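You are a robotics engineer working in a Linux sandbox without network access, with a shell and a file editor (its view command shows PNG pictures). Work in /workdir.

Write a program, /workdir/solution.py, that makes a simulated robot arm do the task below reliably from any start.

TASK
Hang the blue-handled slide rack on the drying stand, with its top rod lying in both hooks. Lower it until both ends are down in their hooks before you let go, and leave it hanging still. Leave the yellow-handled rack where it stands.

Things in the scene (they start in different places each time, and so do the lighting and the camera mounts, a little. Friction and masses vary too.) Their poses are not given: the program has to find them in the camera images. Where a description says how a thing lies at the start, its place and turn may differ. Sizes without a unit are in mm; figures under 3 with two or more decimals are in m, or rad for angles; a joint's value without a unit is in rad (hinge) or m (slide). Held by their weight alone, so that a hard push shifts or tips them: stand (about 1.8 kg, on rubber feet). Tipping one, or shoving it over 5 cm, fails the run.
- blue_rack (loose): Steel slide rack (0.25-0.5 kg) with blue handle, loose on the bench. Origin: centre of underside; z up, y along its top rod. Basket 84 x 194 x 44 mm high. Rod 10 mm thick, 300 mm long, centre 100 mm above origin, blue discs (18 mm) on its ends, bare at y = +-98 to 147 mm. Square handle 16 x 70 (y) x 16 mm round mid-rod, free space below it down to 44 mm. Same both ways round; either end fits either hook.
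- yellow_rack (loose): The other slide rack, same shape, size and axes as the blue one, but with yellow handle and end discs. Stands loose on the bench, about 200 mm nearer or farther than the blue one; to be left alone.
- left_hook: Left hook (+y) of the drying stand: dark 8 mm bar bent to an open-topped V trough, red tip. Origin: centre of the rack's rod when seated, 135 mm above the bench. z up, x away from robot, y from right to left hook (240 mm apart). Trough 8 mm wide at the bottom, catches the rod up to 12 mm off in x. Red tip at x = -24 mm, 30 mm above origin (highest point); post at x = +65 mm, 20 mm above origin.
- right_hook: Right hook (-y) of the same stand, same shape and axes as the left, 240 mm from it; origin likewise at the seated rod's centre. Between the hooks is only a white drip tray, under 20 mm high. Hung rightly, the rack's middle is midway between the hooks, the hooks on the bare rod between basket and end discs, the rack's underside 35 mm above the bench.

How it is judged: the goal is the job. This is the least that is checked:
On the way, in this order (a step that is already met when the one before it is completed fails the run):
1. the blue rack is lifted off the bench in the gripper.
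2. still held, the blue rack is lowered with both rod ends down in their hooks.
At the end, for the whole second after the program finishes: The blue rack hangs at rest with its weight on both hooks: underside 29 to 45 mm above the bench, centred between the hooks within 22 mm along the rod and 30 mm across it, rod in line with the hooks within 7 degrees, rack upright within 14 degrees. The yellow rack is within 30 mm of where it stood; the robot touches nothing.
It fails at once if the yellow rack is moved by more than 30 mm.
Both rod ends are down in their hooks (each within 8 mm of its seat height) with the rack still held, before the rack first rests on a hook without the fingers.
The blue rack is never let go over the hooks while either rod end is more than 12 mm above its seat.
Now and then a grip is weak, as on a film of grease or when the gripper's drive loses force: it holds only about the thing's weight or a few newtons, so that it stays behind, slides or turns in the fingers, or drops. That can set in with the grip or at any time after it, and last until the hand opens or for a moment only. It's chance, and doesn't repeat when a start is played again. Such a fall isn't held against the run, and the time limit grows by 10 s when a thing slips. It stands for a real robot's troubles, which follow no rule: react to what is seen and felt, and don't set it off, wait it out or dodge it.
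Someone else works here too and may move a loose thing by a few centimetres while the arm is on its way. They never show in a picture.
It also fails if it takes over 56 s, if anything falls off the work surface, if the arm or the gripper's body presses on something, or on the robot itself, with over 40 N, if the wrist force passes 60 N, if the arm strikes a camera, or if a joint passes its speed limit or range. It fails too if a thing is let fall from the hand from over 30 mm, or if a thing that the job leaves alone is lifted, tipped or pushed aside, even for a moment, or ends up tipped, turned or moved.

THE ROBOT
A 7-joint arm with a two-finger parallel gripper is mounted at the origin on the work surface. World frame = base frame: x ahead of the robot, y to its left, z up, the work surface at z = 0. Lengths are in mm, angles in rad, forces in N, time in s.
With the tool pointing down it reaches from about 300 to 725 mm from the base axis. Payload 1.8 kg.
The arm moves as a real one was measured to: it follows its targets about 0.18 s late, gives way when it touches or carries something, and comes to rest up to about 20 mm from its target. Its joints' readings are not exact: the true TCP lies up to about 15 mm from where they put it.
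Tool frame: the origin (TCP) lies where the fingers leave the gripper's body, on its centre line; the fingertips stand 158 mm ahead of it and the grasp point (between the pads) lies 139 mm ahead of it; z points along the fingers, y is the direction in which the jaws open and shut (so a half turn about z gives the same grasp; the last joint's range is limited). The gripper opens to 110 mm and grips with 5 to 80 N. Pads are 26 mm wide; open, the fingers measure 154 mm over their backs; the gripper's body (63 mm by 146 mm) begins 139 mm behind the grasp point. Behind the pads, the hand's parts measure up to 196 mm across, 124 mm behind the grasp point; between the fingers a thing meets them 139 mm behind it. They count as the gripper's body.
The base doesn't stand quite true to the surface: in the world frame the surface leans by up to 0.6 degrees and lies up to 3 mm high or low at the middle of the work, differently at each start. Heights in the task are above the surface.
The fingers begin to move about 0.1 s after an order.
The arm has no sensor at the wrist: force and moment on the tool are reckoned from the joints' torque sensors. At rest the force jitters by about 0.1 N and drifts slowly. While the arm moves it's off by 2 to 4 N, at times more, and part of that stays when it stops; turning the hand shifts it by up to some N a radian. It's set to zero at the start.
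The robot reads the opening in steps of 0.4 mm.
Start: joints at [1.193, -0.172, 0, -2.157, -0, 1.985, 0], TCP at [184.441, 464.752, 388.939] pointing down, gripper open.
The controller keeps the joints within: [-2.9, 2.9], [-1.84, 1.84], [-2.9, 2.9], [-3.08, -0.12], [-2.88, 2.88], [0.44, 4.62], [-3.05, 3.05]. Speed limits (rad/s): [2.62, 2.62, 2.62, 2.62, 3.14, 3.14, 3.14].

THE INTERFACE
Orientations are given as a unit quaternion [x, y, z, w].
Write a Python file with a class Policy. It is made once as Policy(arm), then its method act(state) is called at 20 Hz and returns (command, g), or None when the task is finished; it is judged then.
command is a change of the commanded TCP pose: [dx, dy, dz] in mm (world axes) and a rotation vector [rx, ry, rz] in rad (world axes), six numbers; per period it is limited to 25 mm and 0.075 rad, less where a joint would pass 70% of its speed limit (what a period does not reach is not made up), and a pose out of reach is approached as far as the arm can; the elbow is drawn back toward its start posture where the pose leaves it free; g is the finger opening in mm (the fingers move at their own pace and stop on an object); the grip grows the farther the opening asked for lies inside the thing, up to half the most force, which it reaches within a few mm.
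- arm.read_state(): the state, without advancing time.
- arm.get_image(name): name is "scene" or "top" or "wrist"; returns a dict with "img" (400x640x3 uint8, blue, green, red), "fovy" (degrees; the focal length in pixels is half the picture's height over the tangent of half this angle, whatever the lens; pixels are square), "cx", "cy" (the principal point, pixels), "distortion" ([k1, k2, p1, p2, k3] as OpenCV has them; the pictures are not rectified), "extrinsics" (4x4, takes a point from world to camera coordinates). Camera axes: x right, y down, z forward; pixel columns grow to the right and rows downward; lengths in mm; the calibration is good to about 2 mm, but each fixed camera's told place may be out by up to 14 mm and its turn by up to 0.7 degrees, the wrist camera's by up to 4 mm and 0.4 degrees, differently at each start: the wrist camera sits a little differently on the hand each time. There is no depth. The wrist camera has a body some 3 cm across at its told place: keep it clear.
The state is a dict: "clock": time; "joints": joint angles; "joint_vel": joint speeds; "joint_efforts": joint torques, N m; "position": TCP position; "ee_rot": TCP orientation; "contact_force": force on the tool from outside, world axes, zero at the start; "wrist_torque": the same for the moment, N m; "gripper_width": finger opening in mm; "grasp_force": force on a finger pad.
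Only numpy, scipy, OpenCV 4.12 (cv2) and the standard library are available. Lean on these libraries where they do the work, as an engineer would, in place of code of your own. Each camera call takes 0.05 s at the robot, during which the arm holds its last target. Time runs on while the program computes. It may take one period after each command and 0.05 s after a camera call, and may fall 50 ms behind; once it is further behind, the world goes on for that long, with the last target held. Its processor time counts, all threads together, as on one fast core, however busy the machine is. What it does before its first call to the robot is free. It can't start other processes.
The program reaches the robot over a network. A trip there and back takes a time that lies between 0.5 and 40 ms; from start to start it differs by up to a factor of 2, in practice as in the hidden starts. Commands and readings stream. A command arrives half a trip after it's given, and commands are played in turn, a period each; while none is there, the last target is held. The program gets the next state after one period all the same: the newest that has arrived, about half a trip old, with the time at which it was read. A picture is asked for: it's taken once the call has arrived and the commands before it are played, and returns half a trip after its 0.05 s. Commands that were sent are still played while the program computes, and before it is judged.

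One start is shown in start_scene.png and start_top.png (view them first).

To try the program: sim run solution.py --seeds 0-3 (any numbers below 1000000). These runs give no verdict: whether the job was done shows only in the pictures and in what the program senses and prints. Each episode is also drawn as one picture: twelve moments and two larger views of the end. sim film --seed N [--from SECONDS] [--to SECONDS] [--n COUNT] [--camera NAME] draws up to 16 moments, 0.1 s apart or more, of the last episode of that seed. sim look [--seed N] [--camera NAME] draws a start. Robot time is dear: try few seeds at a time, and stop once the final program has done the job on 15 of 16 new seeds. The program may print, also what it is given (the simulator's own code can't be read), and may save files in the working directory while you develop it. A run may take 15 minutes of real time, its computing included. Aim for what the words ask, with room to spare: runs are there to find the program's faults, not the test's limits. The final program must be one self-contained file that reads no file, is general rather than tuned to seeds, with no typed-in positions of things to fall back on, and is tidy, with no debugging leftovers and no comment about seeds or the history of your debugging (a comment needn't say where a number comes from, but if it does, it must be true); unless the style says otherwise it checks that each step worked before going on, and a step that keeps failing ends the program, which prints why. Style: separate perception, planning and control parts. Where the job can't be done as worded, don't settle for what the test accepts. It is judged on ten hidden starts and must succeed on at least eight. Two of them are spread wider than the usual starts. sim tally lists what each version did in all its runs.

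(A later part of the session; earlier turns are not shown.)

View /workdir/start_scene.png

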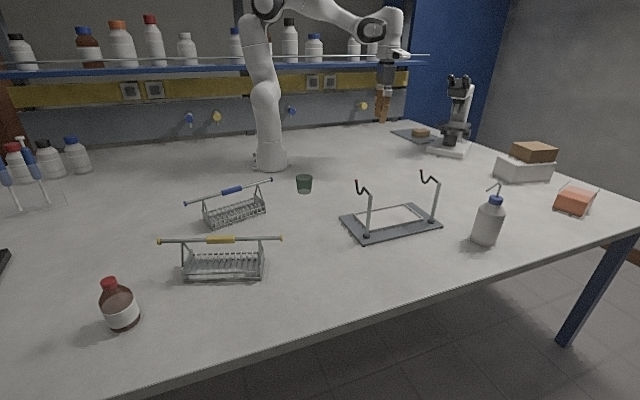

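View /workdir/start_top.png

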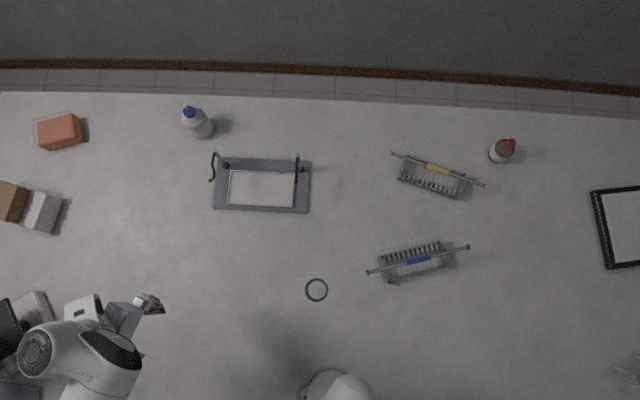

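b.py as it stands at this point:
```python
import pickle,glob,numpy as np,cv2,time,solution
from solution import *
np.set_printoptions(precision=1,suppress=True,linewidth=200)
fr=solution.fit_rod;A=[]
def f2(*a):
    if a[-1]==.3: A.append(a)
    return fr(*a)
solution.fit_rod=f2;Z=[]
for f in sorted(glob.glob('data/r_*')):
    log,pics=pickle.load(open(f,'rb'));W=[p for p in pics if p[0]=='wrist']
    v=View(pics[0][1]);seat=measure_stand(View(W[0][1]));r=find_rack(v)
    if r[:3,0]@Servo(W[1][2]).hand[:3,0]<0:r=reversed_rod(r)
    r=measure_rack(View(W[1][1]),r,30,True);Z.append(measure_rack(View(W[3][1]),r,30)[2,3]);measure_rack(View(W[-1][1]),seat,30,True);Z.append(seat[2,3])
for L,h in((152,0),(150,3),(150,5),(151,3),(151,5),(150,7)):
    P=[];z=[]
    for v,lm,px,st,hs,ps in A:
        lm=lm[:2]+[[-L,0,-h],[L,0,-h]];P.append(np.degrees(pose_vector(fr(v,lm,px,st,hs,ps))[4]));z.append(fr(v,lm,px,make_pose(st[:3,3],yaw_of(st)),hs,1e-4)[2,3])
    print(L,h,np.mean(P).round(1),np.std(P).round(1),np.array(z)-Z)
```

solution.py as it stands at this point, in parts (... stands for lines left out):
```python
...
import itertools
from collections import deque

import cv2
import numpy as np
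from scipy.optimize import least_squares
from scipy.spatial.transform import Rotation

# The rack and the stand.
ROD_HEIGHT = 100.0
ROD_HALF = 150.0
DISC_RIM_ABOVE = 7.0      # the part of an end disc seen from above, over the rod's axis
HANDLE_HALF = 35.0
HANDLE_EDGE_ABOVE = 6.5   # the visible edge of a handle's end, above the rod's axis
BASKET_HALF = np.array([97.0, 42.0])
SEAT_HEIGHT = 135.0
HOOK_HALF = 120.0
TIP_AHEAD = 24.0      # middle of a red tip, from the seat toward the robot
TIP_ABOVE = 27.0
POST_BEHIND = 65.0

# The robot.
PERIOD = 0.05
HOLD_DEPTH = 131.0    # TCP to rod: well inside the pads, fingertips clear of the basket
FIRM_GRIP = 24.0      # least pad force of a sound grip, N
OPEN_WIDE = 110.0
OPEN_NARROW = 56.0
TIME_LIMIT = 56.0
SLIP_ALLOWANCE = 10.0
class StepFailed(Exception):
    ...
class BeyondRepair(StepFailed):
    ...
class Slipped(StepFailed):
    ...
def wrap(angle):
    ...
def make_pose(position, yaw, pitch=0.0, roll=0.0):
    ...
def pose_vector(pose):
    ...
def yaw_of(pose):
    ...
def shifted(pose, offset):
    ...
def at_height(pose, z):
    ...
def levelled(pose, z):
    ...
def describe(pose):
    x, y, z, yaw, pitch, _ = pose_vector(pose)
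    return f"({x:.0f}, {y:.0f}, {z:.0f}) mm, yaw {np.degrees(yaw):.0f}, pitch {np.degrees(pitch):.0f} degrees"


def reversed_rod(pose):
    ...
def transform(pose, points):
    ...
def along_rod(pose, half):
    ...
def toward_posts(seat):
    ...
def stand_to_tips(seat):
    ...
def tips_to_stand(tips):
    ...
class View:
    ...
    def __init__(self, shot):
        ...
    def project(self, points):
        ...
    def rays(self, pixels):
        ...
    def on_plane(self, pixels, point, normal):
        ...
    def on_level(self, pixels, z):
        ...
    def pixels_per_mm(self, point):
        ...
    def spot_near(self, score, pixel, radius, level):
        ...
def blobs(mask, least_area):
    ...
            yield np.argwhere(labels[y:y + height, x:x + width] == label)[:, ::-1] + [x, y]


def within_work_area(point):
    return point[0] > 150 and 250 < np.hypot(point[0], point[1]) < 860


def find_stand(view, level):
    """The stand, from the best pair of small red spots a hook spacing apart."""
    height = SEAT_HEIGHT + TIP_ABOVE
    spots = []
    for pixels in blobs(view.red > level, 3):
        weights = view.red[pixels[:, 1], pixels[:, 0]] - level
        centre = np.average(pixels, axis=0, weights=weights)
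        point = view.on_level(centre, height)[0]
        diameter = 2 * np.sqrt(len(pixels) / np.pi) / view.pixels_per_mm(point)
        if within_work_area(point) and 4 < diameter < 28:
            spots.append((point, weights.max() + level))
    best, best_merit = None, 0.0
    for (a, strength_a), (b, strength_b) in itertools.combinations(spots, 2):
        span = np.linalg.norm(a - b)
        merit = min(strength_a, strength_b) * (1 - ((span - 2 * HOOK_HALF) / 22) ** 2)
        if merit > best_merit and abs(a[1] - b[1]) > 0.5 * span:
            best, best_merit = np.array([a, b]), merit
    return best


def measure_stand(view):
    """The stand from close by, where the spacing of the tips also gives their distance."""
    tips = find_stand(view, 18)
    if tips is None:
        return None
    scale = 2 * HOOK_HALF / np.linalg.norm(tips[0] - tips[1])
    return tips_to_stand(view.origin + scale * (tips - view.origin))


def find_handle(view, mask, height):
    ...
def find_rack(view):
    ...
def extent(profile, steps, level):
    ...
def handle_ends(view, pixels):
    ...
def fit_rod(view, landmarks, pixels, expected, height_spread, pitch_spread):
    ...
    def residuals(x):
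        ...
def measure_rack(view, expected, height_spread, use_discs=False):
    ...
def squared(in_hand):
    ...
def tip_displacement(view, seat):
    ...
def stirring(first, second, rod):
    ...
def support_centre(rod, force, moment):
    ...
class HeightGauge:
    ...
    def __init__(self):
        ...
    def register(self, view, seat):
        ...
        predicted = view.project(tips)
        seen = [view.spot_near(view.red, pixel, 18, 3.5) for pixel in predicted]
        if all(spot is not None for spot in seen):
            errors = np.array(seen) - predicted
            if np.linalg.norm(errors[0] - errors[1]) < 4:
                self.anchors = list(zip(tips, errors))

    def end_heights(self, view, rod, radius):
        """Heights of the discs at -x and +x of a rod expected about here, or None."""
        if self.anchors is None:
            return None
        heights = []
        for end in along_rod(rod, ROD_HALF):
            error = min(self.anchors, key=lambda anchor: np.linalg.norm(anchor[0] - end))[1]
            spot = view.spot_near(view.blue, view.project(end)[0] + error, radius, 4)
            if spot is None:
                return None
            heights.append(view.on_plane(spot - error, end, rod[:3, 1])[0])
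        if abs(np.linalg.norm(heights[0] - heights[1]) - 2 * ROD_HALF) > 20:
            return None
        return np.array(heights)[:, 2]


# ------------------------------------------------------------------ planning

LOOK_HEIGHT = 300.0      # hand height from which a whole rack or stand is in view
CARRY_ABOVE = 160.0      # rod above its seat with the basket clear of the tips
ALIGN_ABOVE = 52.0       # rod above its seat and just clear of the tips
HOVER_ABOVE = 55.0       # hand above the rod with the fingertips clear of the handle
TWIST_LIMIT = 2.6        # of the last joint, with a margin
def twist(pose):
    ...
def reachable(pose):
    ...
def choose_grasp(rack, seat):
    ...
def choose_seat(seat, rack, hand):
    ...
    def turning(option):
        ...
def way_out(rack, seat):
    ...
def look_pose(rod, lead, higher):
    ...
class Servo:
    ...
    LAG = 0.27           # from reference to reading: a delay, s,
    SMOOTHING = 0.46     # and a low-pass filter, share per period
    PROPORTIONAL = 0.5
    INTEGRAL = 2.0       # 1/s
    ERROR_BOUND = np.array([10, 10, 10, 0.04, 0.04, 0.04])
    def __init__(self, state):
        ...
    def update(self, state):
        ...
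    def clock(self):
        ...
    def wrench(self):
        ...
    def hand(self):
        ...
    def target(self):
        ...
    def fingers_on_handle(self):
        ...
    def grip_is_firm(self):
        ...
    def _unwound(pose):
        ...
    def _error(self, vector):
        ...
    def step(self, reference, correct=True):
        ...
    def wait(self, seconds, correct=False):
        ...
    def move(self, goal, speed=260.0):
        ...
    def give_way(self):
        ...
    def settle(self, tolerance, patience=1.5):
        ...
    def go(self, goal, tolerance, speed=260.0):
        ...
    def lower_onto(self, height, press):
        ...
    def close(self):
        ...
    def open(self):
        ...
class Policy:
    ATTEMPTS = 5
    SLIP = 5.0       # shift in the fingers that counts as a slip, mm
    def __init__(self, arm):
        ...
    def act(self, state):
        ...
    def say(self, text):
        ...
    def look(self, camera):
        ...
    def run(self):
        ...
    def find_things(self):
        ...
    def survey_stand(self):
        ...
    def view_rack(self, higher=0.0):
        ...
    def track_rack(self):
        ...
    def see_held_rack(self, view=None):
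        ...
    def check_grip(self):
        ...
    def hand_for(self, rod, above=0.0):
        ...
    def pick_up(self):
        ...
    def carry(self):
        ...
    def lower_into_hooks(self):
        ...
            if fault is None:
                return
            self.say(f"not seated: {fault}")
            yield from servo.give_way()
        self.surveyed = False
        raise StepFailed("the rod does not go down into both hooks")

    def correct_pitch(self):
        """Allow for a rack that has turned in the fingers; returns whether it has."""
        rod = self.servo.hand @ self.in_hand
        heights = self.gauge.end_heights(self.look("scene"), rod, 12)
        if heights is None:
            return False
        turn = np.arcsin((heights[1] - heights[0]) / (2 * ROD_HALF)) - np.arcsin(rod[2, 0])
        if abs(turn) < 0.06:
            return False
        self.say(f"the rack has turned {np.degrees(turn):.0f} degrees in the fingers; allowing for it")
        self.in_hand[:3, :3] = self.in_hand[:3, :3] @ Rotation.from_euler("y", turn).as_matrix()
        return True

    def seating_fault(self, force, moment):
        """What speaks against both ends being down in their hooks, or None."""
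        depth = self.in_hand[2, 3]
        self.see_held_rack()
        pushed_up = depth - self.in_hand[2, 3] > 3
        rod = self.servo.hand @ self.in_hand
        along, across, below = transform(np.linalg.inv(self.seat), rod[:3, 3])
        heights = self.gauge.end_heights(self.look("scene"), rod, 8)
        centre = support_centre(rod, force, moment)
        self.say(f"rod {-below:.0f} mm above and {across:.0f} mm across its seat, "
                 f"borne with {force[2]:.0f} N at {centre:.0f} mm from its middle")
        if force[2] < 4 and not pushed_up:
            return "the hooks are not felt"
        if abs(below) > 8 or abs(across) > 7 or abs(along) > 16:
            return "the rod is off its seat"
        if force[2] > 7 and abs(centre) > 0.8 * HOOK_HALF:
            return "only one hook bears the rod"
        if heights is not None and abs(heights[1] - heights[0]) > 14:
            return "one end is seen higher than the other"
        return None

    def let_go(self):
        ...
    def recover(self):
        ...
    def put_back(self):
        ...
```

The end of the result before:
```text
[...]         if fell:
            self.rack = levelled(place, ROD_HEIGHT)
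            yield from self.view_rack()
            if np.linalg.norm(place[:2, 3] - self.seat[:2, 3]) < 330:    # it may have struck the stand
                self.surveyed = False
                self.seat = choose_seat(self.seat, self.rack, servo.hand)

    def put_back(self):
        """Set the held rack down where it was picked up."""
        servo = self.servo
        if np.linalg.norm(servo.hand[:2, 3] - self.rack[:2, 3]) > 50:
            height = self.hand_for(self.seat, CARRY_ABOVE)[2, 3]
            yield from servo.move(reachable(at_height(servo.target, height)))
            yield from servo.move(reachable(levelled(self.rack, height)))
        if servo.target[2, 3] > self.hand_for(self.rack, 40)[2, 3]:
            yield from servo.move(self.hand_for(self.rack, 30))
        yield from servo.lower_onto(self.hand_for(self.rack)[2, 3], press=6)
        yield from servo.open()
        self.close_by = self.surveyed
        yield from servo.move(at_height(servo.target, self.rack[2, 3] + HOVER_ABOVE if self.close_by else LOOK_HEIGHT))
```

```bash
cd /workdir; cat > b.py <<'E'
import pickle,glob,numpy as np,cv2,time,solution
from solution import *
np.set_printoptions(precision=1,suppress=True,linewidth=200)
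o=[]
for f in sorted(glob.glob('data/r_*')):
    log,pics=pickle.load(open(f,'rb'));S=[p for p in pics if p[0]=='scene']
    if len(S)<3: continue
    i=[k for k,p in enumerate(pics) if p[0]=='scene'][0];seat=measure_stand(View(pics[i-1][1]))
    g=HeightGauge();g.register(View(S[0][1]),seat);row=[]
    if g.anchors is None: print('no anchors');continue
    for p in S:
        h=Servo(p[2]).hand
        if h[2,3]>230: continue
        v=View(p[1]);r=12 if h[2,3]>170 else 8
        px=v.project(along_rod(h,150))+g.anchors[0][1]
        print(round(h[2,3]),g.end_heights(v,h,r),[None if (q:=v.spot_near(v.blue,x,r,4)) is None else (q-x).round(1) for x in px],end=' | ')
        for x in px:
            x=x.round().astype(int);w=np.s_[x[1]-12:x[1]+13,x[0]-12:x[0]+13]
            row+=[v.img[w],cv2.cvtColor(np.clip(v.blue[w]*15,0,255).astype(np.uint8),8)]
    print();o.append(np.hstack(row[-8:]))
o+= [o[0]*0]*(len(o)%2)
cv2.imwrite('m.png',cv2.resize(np.vstack([np.hstack(o[i:i+2]) for i in range(0,len(o),2)]),None,fx=4.5,fy=4.5,interpolation=0))
E
python3 b.py
```

View /workdir/m.png

```text
196 None [array([-0.8,  1.4]), None] | 
Traceback (most recent call last):
  File "/workdir/b.py", line 19, in <module>
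    row+=[v.img[w],cv2.cvtColor(np.clip(v.blue[w]*15,0,255).astype(np.uint8),8)]
          ^^^^^
AttributeError: 'View' object has no attribute 'img'
```

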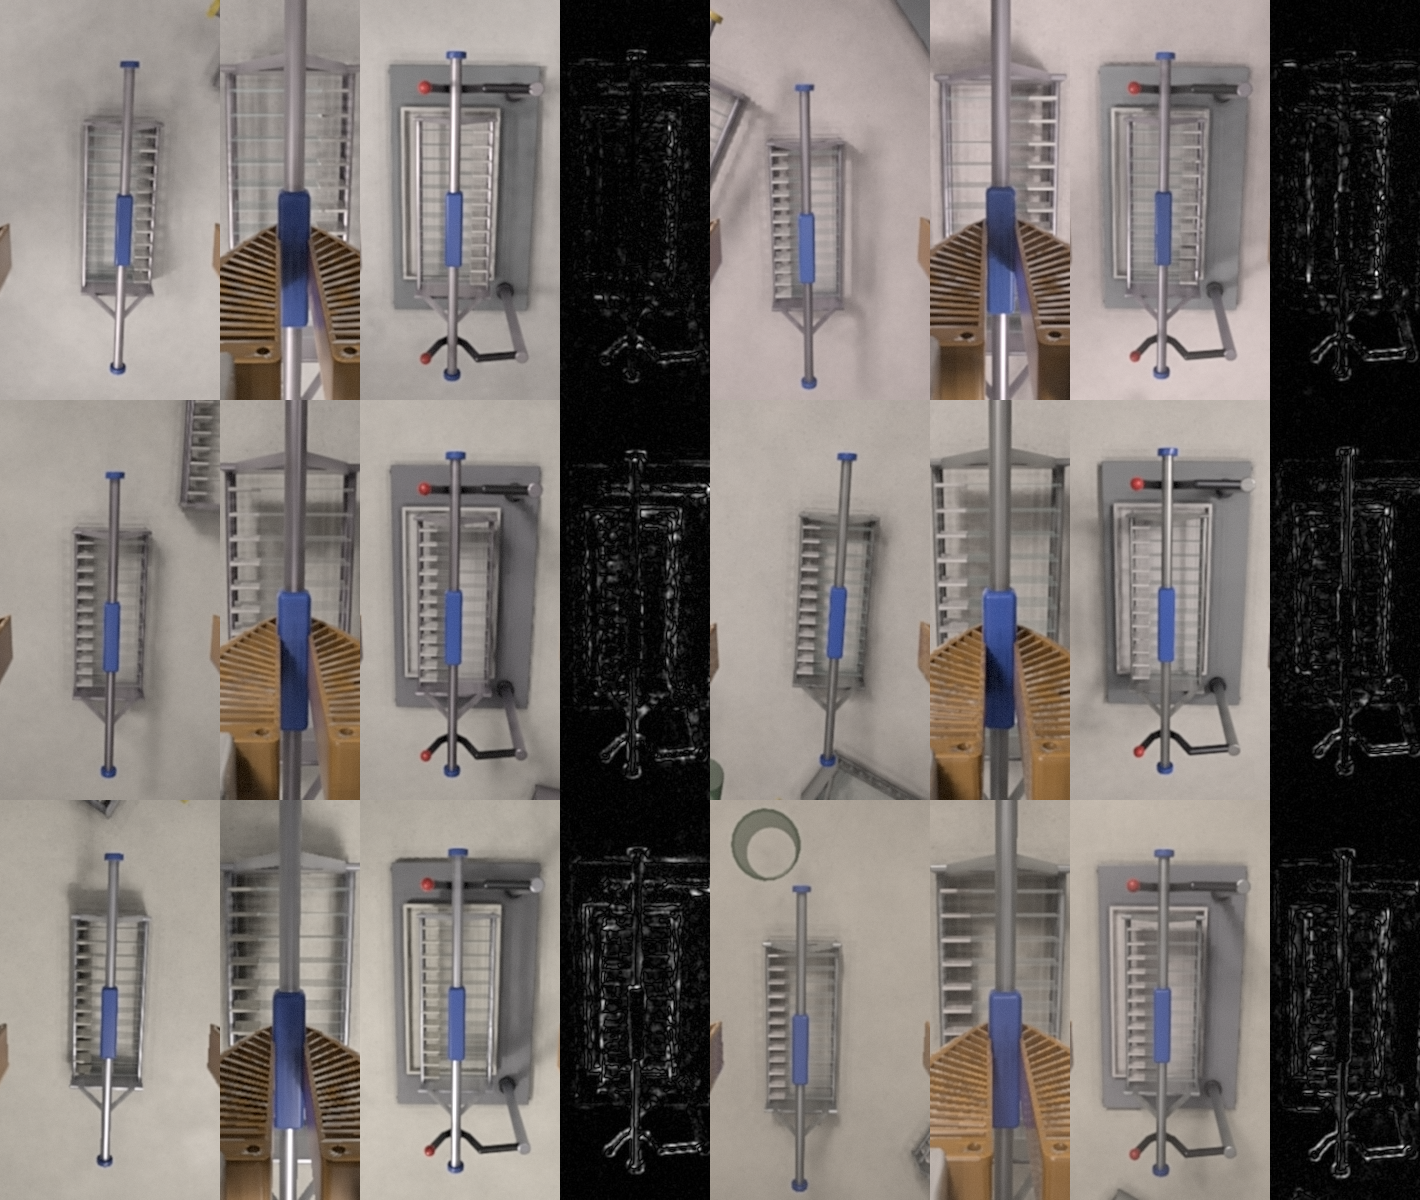

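```bash
cd /workdir; sed -i "s/v.img\[w\]/p[1]['img'][w]/" b.py; python3 b.py
```

View /workdir/m.png

```text
196 None [array([-0.8,  1.4]), None] | 145 None [array([-1. ,  0.6]), None] | 
197 [193.7 197.3] [array([-0.3,  1.2]), array([-1.8, -0.9])] | 148 [144.7 142.5] [array([-0.4,  1.2]), array([-1.5,  0.6])] | 
198 [197.9 199.4] [array([0. , 0.4]), array([-0.9, -1.3])] | 147 None [array([-0.,  0.]), None] | 
195 [194.2 201.3] [array([-1.2,  0.7]), array([-2.6, -1.2])] | 141 [140.3 142.8] [array([-1.1,  0.3]), array([-2.6,  0.3])] | 
186 [189.7 187.8] [array([ 0.6, -1. ]), array([-2.1, -0.6])] | 137 None [array([0.1, 0.1]), None] | 
191 [191.9 196. ] [array([ 0.3, -0.1]), array([-0.9, -1.9])] | 141 [144.1 146.3] [array([ 0.1, -0.8]), array([-0.8, -2.2])] | 
192 [192.  197.2] [array([-0., -0.]), array([-1.4, -1.5])] | 140 None [array([-0.4, -0.2]), None] | 
193 None [array([0.7, 0. ]), None] | 141 None [array([ 1.1, -1. ]), None] | 
193 None [array([ 0.5, -1.3]), None] | 139 None [array([ 0.1, -1.2]), None] | 
189 [188.6 197.6] [array([0.5, 0.2]), array([-0. , -3.3])] | 131 [138.3 135.8] [array([ 0.7, -1.8]), array([-0.9, -1.9])] | 
196 [192.7 192.2] [array([0.7, 0.9]), array([-0.8,  0.8])] | 143 [139.8 143.5] [array([0.9, 0.8]), array([-1.2, -0.3])] | 
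198 [198.9 198.7] [array([ 0.6, -0.6]), array([-2., -1.])] | 143 None [array([ 0.7, -1. ]), None] |
```

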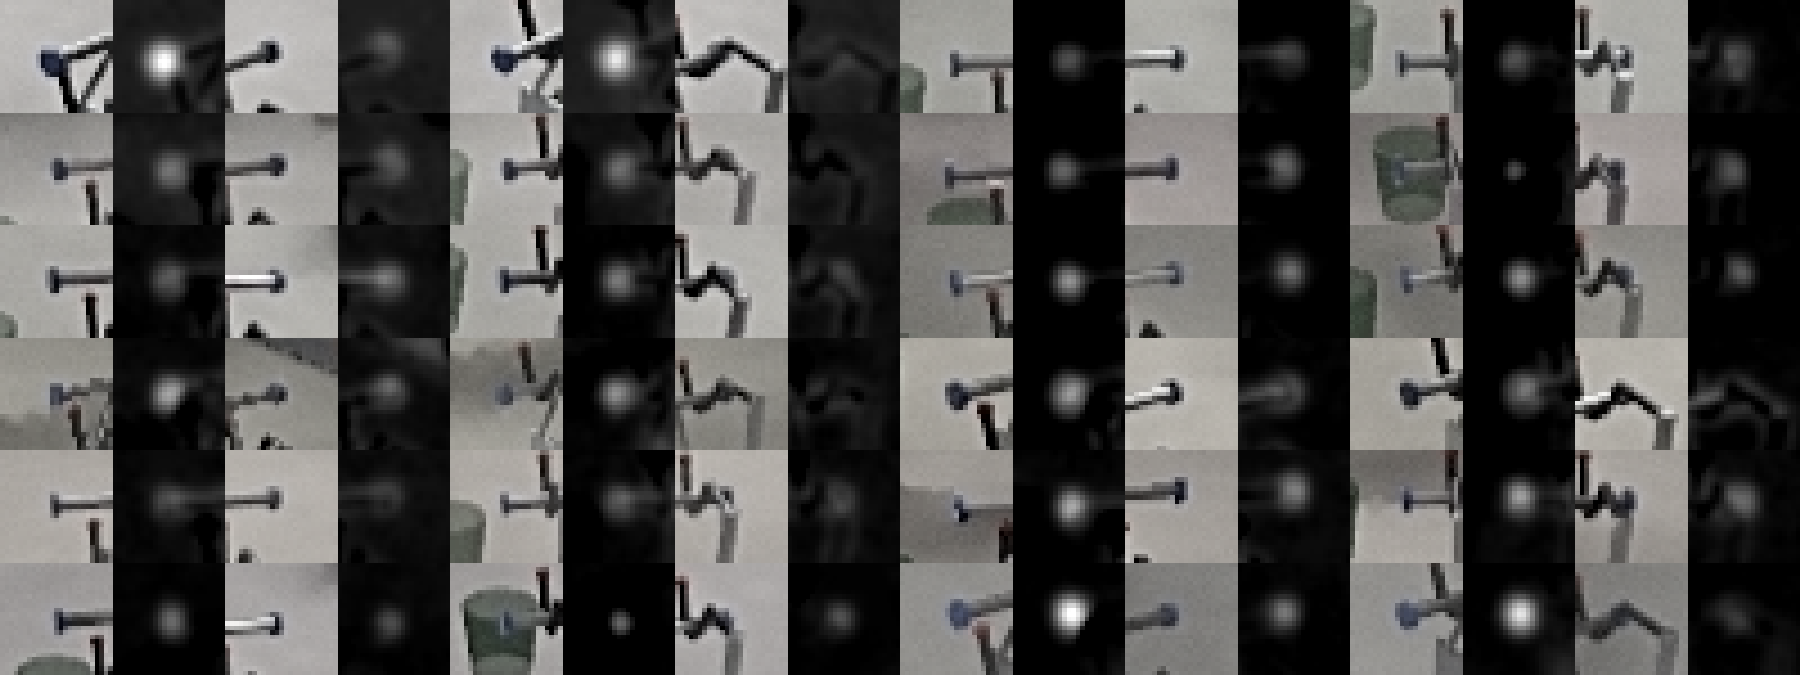

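```bash
cd /workdir; python3 - <<'E'
s=open('solution.py').read()
def rep(a,b):
    global s
    assert a in s,a
    s=s.replace(a,b)
a=s.index("    def end_heights");b=s.index("# ------------------------------------------------------------------ planning")
s=s[:a]+'''    def end_heights(self, view, rod, radius):
        """Heights of the discs at -x and +x of a rod expected about here; NaN for one not seen."""
        heights = np.full(2, np.nan)
        if self.anchors is None:
            return heights
        for index, end in enumerate(along_rod(rod, ROD_HALF)):
            error = min(self.anchors, key=lambda anchor: np.linalg.norm(anchor[0] - end))[1]
            spot = view.spot_near(view.blue, view.project(end)[0] + error, radius, 3.2)
            if spot is not None:
                point = view.on_plane(spot - error, end, rod[:3, 1])[0]
                if np.linalg.norm(point[:2] - end[:2]) < 14:
                    heights[index] = point[2]
        return heights


'''+s[b:]
a=s.index("    def correct_pitch");b=s.index("    def seating_fault")
s=s[:a]+'''    def turn_in_hand(self, angle):
        """Take the rod's +x end to lie this angle higher in the fingers, and measure it anew."""
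        self.in_hand[:3, :3] = self.in_hand[:3, :3] @ Rotation.from_euler("y", angle).as_matrix()
        self.see_held_rack()

    def correct_pitch(self):
        """Allow for a rack that has turned in the fingers; returns whether it has."""
        rod = self.servo.hand @ self.in_hand
        heights = self.gauge.end_heights(self.look("scene"), rod, 12)
        turn = np.arcsin((heights[1] - heights[0]) / (2 * ROD_HALF)) - np.arcsin(rod[2, 0])
        if np.isnan(turn) or abs(turn) < 0.06:
            return False
        self.say(f"the rack has turned {np.degrees(turn):.0f} degrees in the fingers; allowing for it")
        self.turn_in_hand(turn)
        return True

'''+s[b:]
rep('''        depth = self.in_hand[2, 3]
        self.see_held_rack()
''','''        depth = self.in_hand[2, 3]
        self.turn_in_hand(-np.arcsin((self.servo.hand @ self.in_hand)[2, 0]))    # a seated rod is level
''')
rep('''        if heights is not None and abs(heights[1] - heights[0]) > 14:
            return "one end is seen higher than the other"''','''        if np.any(heights > self.seat[2, 3] + 9):
            return "an end is seen above its seat"''')
a=s.index("# The rack and the stand.");b=s.index("# The robot.")
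s=s[:a]+'''# The rack.
ROD_HEIGHT = 100.0
ROD_HALF = 150.0
HANDLE_HALF = 35.0
BASKET_HALF = np.array([97.0, 42.0])
HANDLE_EDGE_ABOVE = 6.5   # the visible edge of a handle's end, above the rod's axis
DISC_RIM_ABOVE = 7.0      # the visible part of an end disc, likewise

# The stand; its parts are measured from the seated rod.
SEAT_HEIGHT = 135.0
HOOK_HALF = 120.0
TIP_AHEAD = 24.0          # middle of a red tip, toward the robot
TIP_ABOVE = 27.0
POST_BEHIND = 65.0

'''+s[b:]
rep('''    """The stand, from the best pair of small red spots a hook spacing apart."""''','''    """The two tips: the best pair of small red spots a hook spacing apart, or None."""''')
s=s.replace("find_stand(","find_tips(")
rep('''    return f"({x:.0f}, {y:.0f}, {z:.0f}) mm, yaw {np.degrees(yaw):.0f}, pitch {np.degrees(pitch):.0f} degrees"''','''    return f"({x:.0f}, {y:.0f}, {z:.0f}) mm, yaw {round(np.degrees(yaw))}, pitch {round(np.degrees(pitch))} degrees"''')
open('solution.py','w').write(s)
E
sed -n 355,520p solution.py; sim run solution.py --seeds 100-107
```

```text

def stirring(first, second, rod):
    """Whether the basket under a rod differs between two pictures from one place."""
    corners = transform(rod, [[x, y, 70] for x in (-BASKET_HALF[0], BASKET_HALF[0])
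                              for y in (-BASKET_HALF[1], BASKET_HALF[1])])
    region = np.zeros(first.brightness.shape, np.uint8)
    cv2.fillConvexPoly(region, cv2.convexHull(first.project(corners).astype(np.int32)), 1)
    return np.percentile(np.abs(first.brightness - second.brightness)[region > 0], 98) > 12


def support_centre(rod, force, moment):
    """Where along the rod a force from below acts, in mm from its middle."""
    lever = HOLD_DEPTH * rod[:3, 2]
    about_middle = 1000 * moment - np.cross(lever, force)
    return about_middle @ rod[:3, 1] / max(force[2], 1.0)


class HeightGauge:
    """Reads the heights of the rod's ends near the stand in the scene camera."""

    def __init__(self):
        self.anchors = None    # (tip, its pixel as seen minus as predicted), for both tips

    def register(self, view, seat):
        """Take out the scene camera's mounting error on the measured tips."""
        tips = stand_to_tips(seat)
        predicted = view.project(tips)
        seen = [view.spot_near(view.red, pixel, 18, 3.5) for pixel in predicted]
        if all(spot is not None for spot in seen):
            errors = np.array(seen) - predicted
            if np.linalg.norm(errors[0] - errors[1]) < 4:
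                self.anchors = list(zip(tips, errors))

    def end_heights(self, view, rod, radius):
        """Heights of the discs at -x and +x of a rod expected about here; NaN for one not seen."""
        heights = np.full(2, np.nan)
        if self.anchors is None:
            return heights
        for index, end in enumerate(along_rod(rod, ROD_HALF)):
            error = min(self.anchors, key=lambda anchor: np.linalg.norm(anchor[0] - end))[1]
            spot = view.spot_near(view.blue, view.project(end)[0] + error, radius, 3.2)
            if spot is not None:
                point = view.on_plane(spot - error, end, rod[:3, 1])[0]
                if np.linalg.norm(point[:2] - end[:2]) < 14:
                    heights[index] = point[2]
        return heights


# ------------------------------------------------------------------ planning

LOOK_HEIGHT = 300.0      # hand height from which a whole rack or stand is in view
CARRY_ABOVE = 160.0      # rod above its seat with the basket clear of the tips
ALIGN_ABOVE = 52.0       # rod above its seat and just clear of the tips
HOVER_ABOVE = 55.0       # hand above the rod with the fingertips clear of the handle
TWIST_LIMIT = 2.6        # of the last joint, with a margin


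def twist(pose):
    """About the last joint's angle for a hand pose."""
    return wrap(np.arctan2(pose[1, 3], pose[0, 3]) - yaw_of(pose))


def reachable(pose):
    """The pose, drawn toward the base if the elbow would have to straighten fully."""
    shoulder_height, wrist_above_tcp, wrist_offset, arm_length = 333.0, 190.5, 88.0, 702.0
    rise = pose[2, 3] + HOLD_DEPTH + wrist_above_tcp - shoulder_height
    radius = np.hypot(*pose[:2, 3])
    limit = wrist_offset + np.sqrt(arm_length ** 2 - rise ** 2)
    return shifted(pose, np.r_[pose[:2, 3] * min(0.0, limit / radius - 1), 0])


def choose_grasp(rack, seat):
    """The rack the way round that needs the least turn to the seat, within the joint's range."""
    options = [pose for pose in (rack, reversed_rod(rack)) if abs(twist(pose)) < TWIST_LIMIT]
    return min(options, key=lambda pose: abs(twist(pose) - twist(seat)))


def choose_seat(seat, rack, hand):
    """The seat the way round that needs the least turning, above all with the rack in hand."""
    def turning(option):
        carry = abs(twist(choose_grasp(rack, option)) - twist(option))
        return carry + 0.3 * abs(twist(hand) - twist(option))
    return min((seat, reversed_rod(seat)), key=turning)


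def way_out(rack, seat):
    """If a rod end lies beneath a hook, a pose beside it from which the rack can rise; else None."""
    clear_ahead, clear_beside = TIP_AHEAD + 24, ROD_HALF + 14
    rod, normal = rack[:3, 0], seat[:3, 0]
    if abs(rod @ normal) < 0.3:
        return None
    for hook in along_rod(seat, HOOK_HALF):
        reach = (hook - rack[:3, 3]) @ normal / (rod @ normal)
        crossing = rack[:3, 3] + reach * rod
        behind = (crossing - hook) @ toward_posts(seat)
        if abs(reach) > clear_beside - 4 or crossing[2] > hook[2] - 12 or not 10 - clear_ahead < behind < POST_BEHIND:
            continue
        if abs((rack[:3, 3] - seat[:3, 3]) @ normal) > HOOK_HALF:    # beside the stand: draw it back
            return shifted(rack, -np.sign(reach) * (clear_beside - abs(reach)) * rod)
        pivot = rack[:3, 3] - np.sign(reach) * HOOK_HALF * rod       # between the hooks: swing it out
        old, new = crossing - pivot, crossing - pivot - (behind + clear_ahead) * toward_posts(seat)
        swing = np.eye(4)
        swing[:3, :3] = Rotation.from_euler("z", np.arctan2(new[1], new[0]) - np.arctan2(old[1], old[0])).as_matrix()
        return shifted(swing @ shifted(rack, -pivot), pivot)
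    return None


def look_pose(rod, lead, higher):
    """Above a rod frame; the camera looks back along x, so the hand leads a little."""
    level = levelled(rod, LOOK_HEIGHT + higher)
    return reachable(shifted(level, lead * level[:3, 0]))


# ------------------------------------------------------------------- control

class Servo:
    """Moves the hand along smooth references, and integrates away sag and friction.

    The motion methods are generators that yield one command per period.
    """

    LAG = 0.27           # from reference to reading: a delay, s,
    SMOOTHING = 0.46     # and a low-pass filter, share per period
    PROPORTIONAL = 0.5
    INTEGRAL = 2.0       # 1/s
    ERROR_BOUND = np.array([10, 10, 10, 0.04, 0.04, 0.04])

    def __init__(self, state):
        self.state = state
        self.opening = OPEN_WIDE
        self.holding = False
        self.reference = self._unwound(self.hand)
        self.history = deque([(state["clock"], self.reference)], maxlen=20)
        self.wrenches = deque(maxlen=4)
        self.commanded = self.hand
        self.due = self.reference      # where the hand should be by now
        self.error = np.zeros(6)

    def update(self, state):
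        self.state = state
        self.wrenches.append(np.r_[state["contact_force"], state["wrist_torque"]])

    @property
    def clock(self):
        return self.state["clock"]

    @property
    def wrench(self):
        return np.mean(self.wrenches, axis=0)

    @property
    def hand(self):
        pose = np.eye(4)
        pose[:3, :3] = Rotation.from_quat(self.state["ee_rot"]).as_matrix()
        pose[:3, 3] = self.state["position"] + HOLD_DEPTH * pose[:3, 2]
        return pose

    @property
    def target(self):
        return make_pose(self.reference[:3], *self.reference[3:])

    @property
    def fingers_on_handle(self):
        return 7 < self.state["gripper_width"] < 26

    @property
seed 100: ran (22.39 s)
  peaks (forces smoothed over 0.04 s; joint_speed as a share of its limit): {'wrist_N': 7.63, 'joint_speed': 0.28}
  printed:
      3.0 s  hooks at (640, 109, 139) mm, yaw 73, pitch 0 degrees
      5.3 s  rack at (490, -335, 106) mm, yaw 12, pitch 0 degrees
     17.7 s  rod 0 mm above and -2 mm across its seat, borne with 12 N at -30 mm from its middle
     20.5 s  rack at (640, 105, 140) mm, yaw 73, pitch 0 degrees
     21.1 s  done: the rack hangs in both hooks
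seed 101: ran (28.06 s)
  peaks (forces smoothed over 0.04 s; joint_speed as a share of its limit): {'wrist_N': 10.8, 'joint_speed': 0.32}
  printed:
      2.7 s  hooks at (589, 195, 140) mm, yaw 93, pitch 0 degrees
      5.4 s  rack at (607, -259, 109) mm, yaw 69, pitch 0 degrees
      9.1 s  attempt 1 failed: the grip has no force
     23.0 s  rod 0 mm above and -2 mm across its seat, borne with 14 N at -6 mm from its middle
     25.7 s  rack at (591, 189, 140) mm, yaw 93, pitch 0 degrees
     26.7 s  done: the rack hangs in both hooks
seed 102: ran (23.63 s)
  peaks (forces smoothed over 0.04 s; joint_speed as a share of its limit): {'wrist_N': 8.99, 'joint_speed': 0.34}; upsets: ['blue_rack was moved 26 mm at 6.1 s']
  printed:
      3.0 s  hooks at (495, 127, 132) mm, yaw 83, pitch 0 degrees
      5.5 s  rack at (683, -156, 102) mm, yaw 93, pitch 0 degrees
     19.1 s  rod 1 mm above and -3 mm across its seat, borne with 13 N at 3 mm from its middle
     21.8 s  rack at (495, 123, 134) mm, yaw 82, pitch 0 degrees
     22.3 s  done: the rack hangs in both hooks
seed 103: ran (23.72 s)
  peaks (forces smoothed over 0.04 s; joint_speed as a share of its limit): {'wrist_N': 6.94, 'joint_speed': 0.36}; upsets: ['blue_rack was moved 18 mm at 6.6 s']
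  printed:
      3.5 s  hooks at (490, 105, 134) mm, yaw -78, pitch 0 degrees
      6.1 s  rack at (396, -293, 98) mm, yaw -44, pitch 0 degrees
     19.3 s  rod 1 mm above and -1 mm across its seat, borne with 12 N at -7 mm from its middle
     21.9 s  rack at (491, 100, 134) mm, yaw -78, pitch 0 degrees
     22.4 s  done: the rack hangs in both hooks
seed 104: ran (22.45 s)
  peaks (forces smoothed over 0.04 s; joint_speed as a share of its limit): {'wrist_N': 12.54, 'joint_speed': 0.24}
  printed:
      2.5 s  hooks at (558, 285, 141) mm, yaw 76, pitch 0 degrees
      5.3 s  rack at (531, -156, 104) mm, yaw 53, pitch 0 degrees
     17.9 s  rod -2 mm above and -3 mm across its seat, borne with 13 N at -29 mm from its middle
     20.6 s  rack at (559, 284, 141) mm, yaw 76, pitch 0 degrees
     21.1 s  done: the rack hangs in both hooks
seed 105: ran (28.03 s)
  peaks (forces smoothed over 0.04 s; joint_speed as a share of its limit): {'wrist_N': 12.2, 'joint_speed': 0.29}; upsets: ['blue_rack was moved 29 mm at 6.8 s']
  printed:
      2.7 s  hooks at (482, 366, 142) mm, yaw 90, pitch 0 degrees
      6.1 s  rack at (572, -325, 108) mm, yaw -31, pitch 0 degrees
      7.9 s  attempt 1 failed: the handle is not below the fingers
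     10.4 s  rack at (594, -307, 106) mm, yaw -31, pitch 0 degrees
     23.5 s  rod 1 mm above and -3 mm across its seat, borne with 14 N at -75 mm from its middle
     26.2 s  rack at (483, 363, 143) mm, yaw 90, pitch 0 degrees
     26.7 s  done: the rack hangs in both hooks
seed 106: ran (23.52 s)
  peaks (forces smoothed over 0.04 s; joint_speed as a share of its limit): {'wrist_N': 9.21, 'joint_speed': 0.29}
  printed:
      3.0 s  hooks at (576, 293, 142) mm, yaw 88, pitch 0 degrees
      6.1 s  rack at (440, -163, 101) mm, yaw -18, pitch 0 degrees
      9.4 s  the handle is felt but not seen in the fingers
     10.5 s  the handle is felt but not seen in the fingers
     11.8 s  the handle is felt but not seen in the fingers
     18.4 s  rod 2 mm above and -1 mm across its seat, borne with 12 N at -48 mm from its middle
     21.1 s  rack at (577, 289, 143) mm, yaw 88, pitch 0 degrees
     22.2 s  done: the rack hangs in both hooks
seed 107: ran (23.2 s)
  peaks (forces smoothed over 0.04 s; joint_speed as a share of its limit): {'wrist_N': 12.81, 'joint_speed': 0.46}
  printed:
      2.9 s  hooks at (503, 113, 136) mm, yaw 98, pitch 0 degrees
      5.8 s  rack at (658, -303, 106) mm, yaw 80, pitch 0 degrees
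     18.7 s  rod 1 mm above and -1 mm across its seat, borne with 14 N at 54 mm from its middle
     21.4 s  rack at (504, 109, 138) mm, yaw 98, pitch 0 degrees
     21.9 s  done: the rack hangs in both hooks
seed 100 drawn, picture: /workdir/pics/film_25_100.png
seed 101 drawn, picture: /workdir/pics/film_25_101.png
seed 102 drawn, picture: /workdir/pics/film_25_102.png
seed 103 drawn, picture: /workdir/pics/film_25_103.png
seed 104 drawn, picture: /workdir/pics/film_25_104.png
seed 105 drawn, picture: /workdir/pics/film_25_105.png
seed 106 drawn, picture: /workdir/pics/film_25_106.png
seed 107 drawn, picture: /workdir/pics/film_25_107.png
8 run
```

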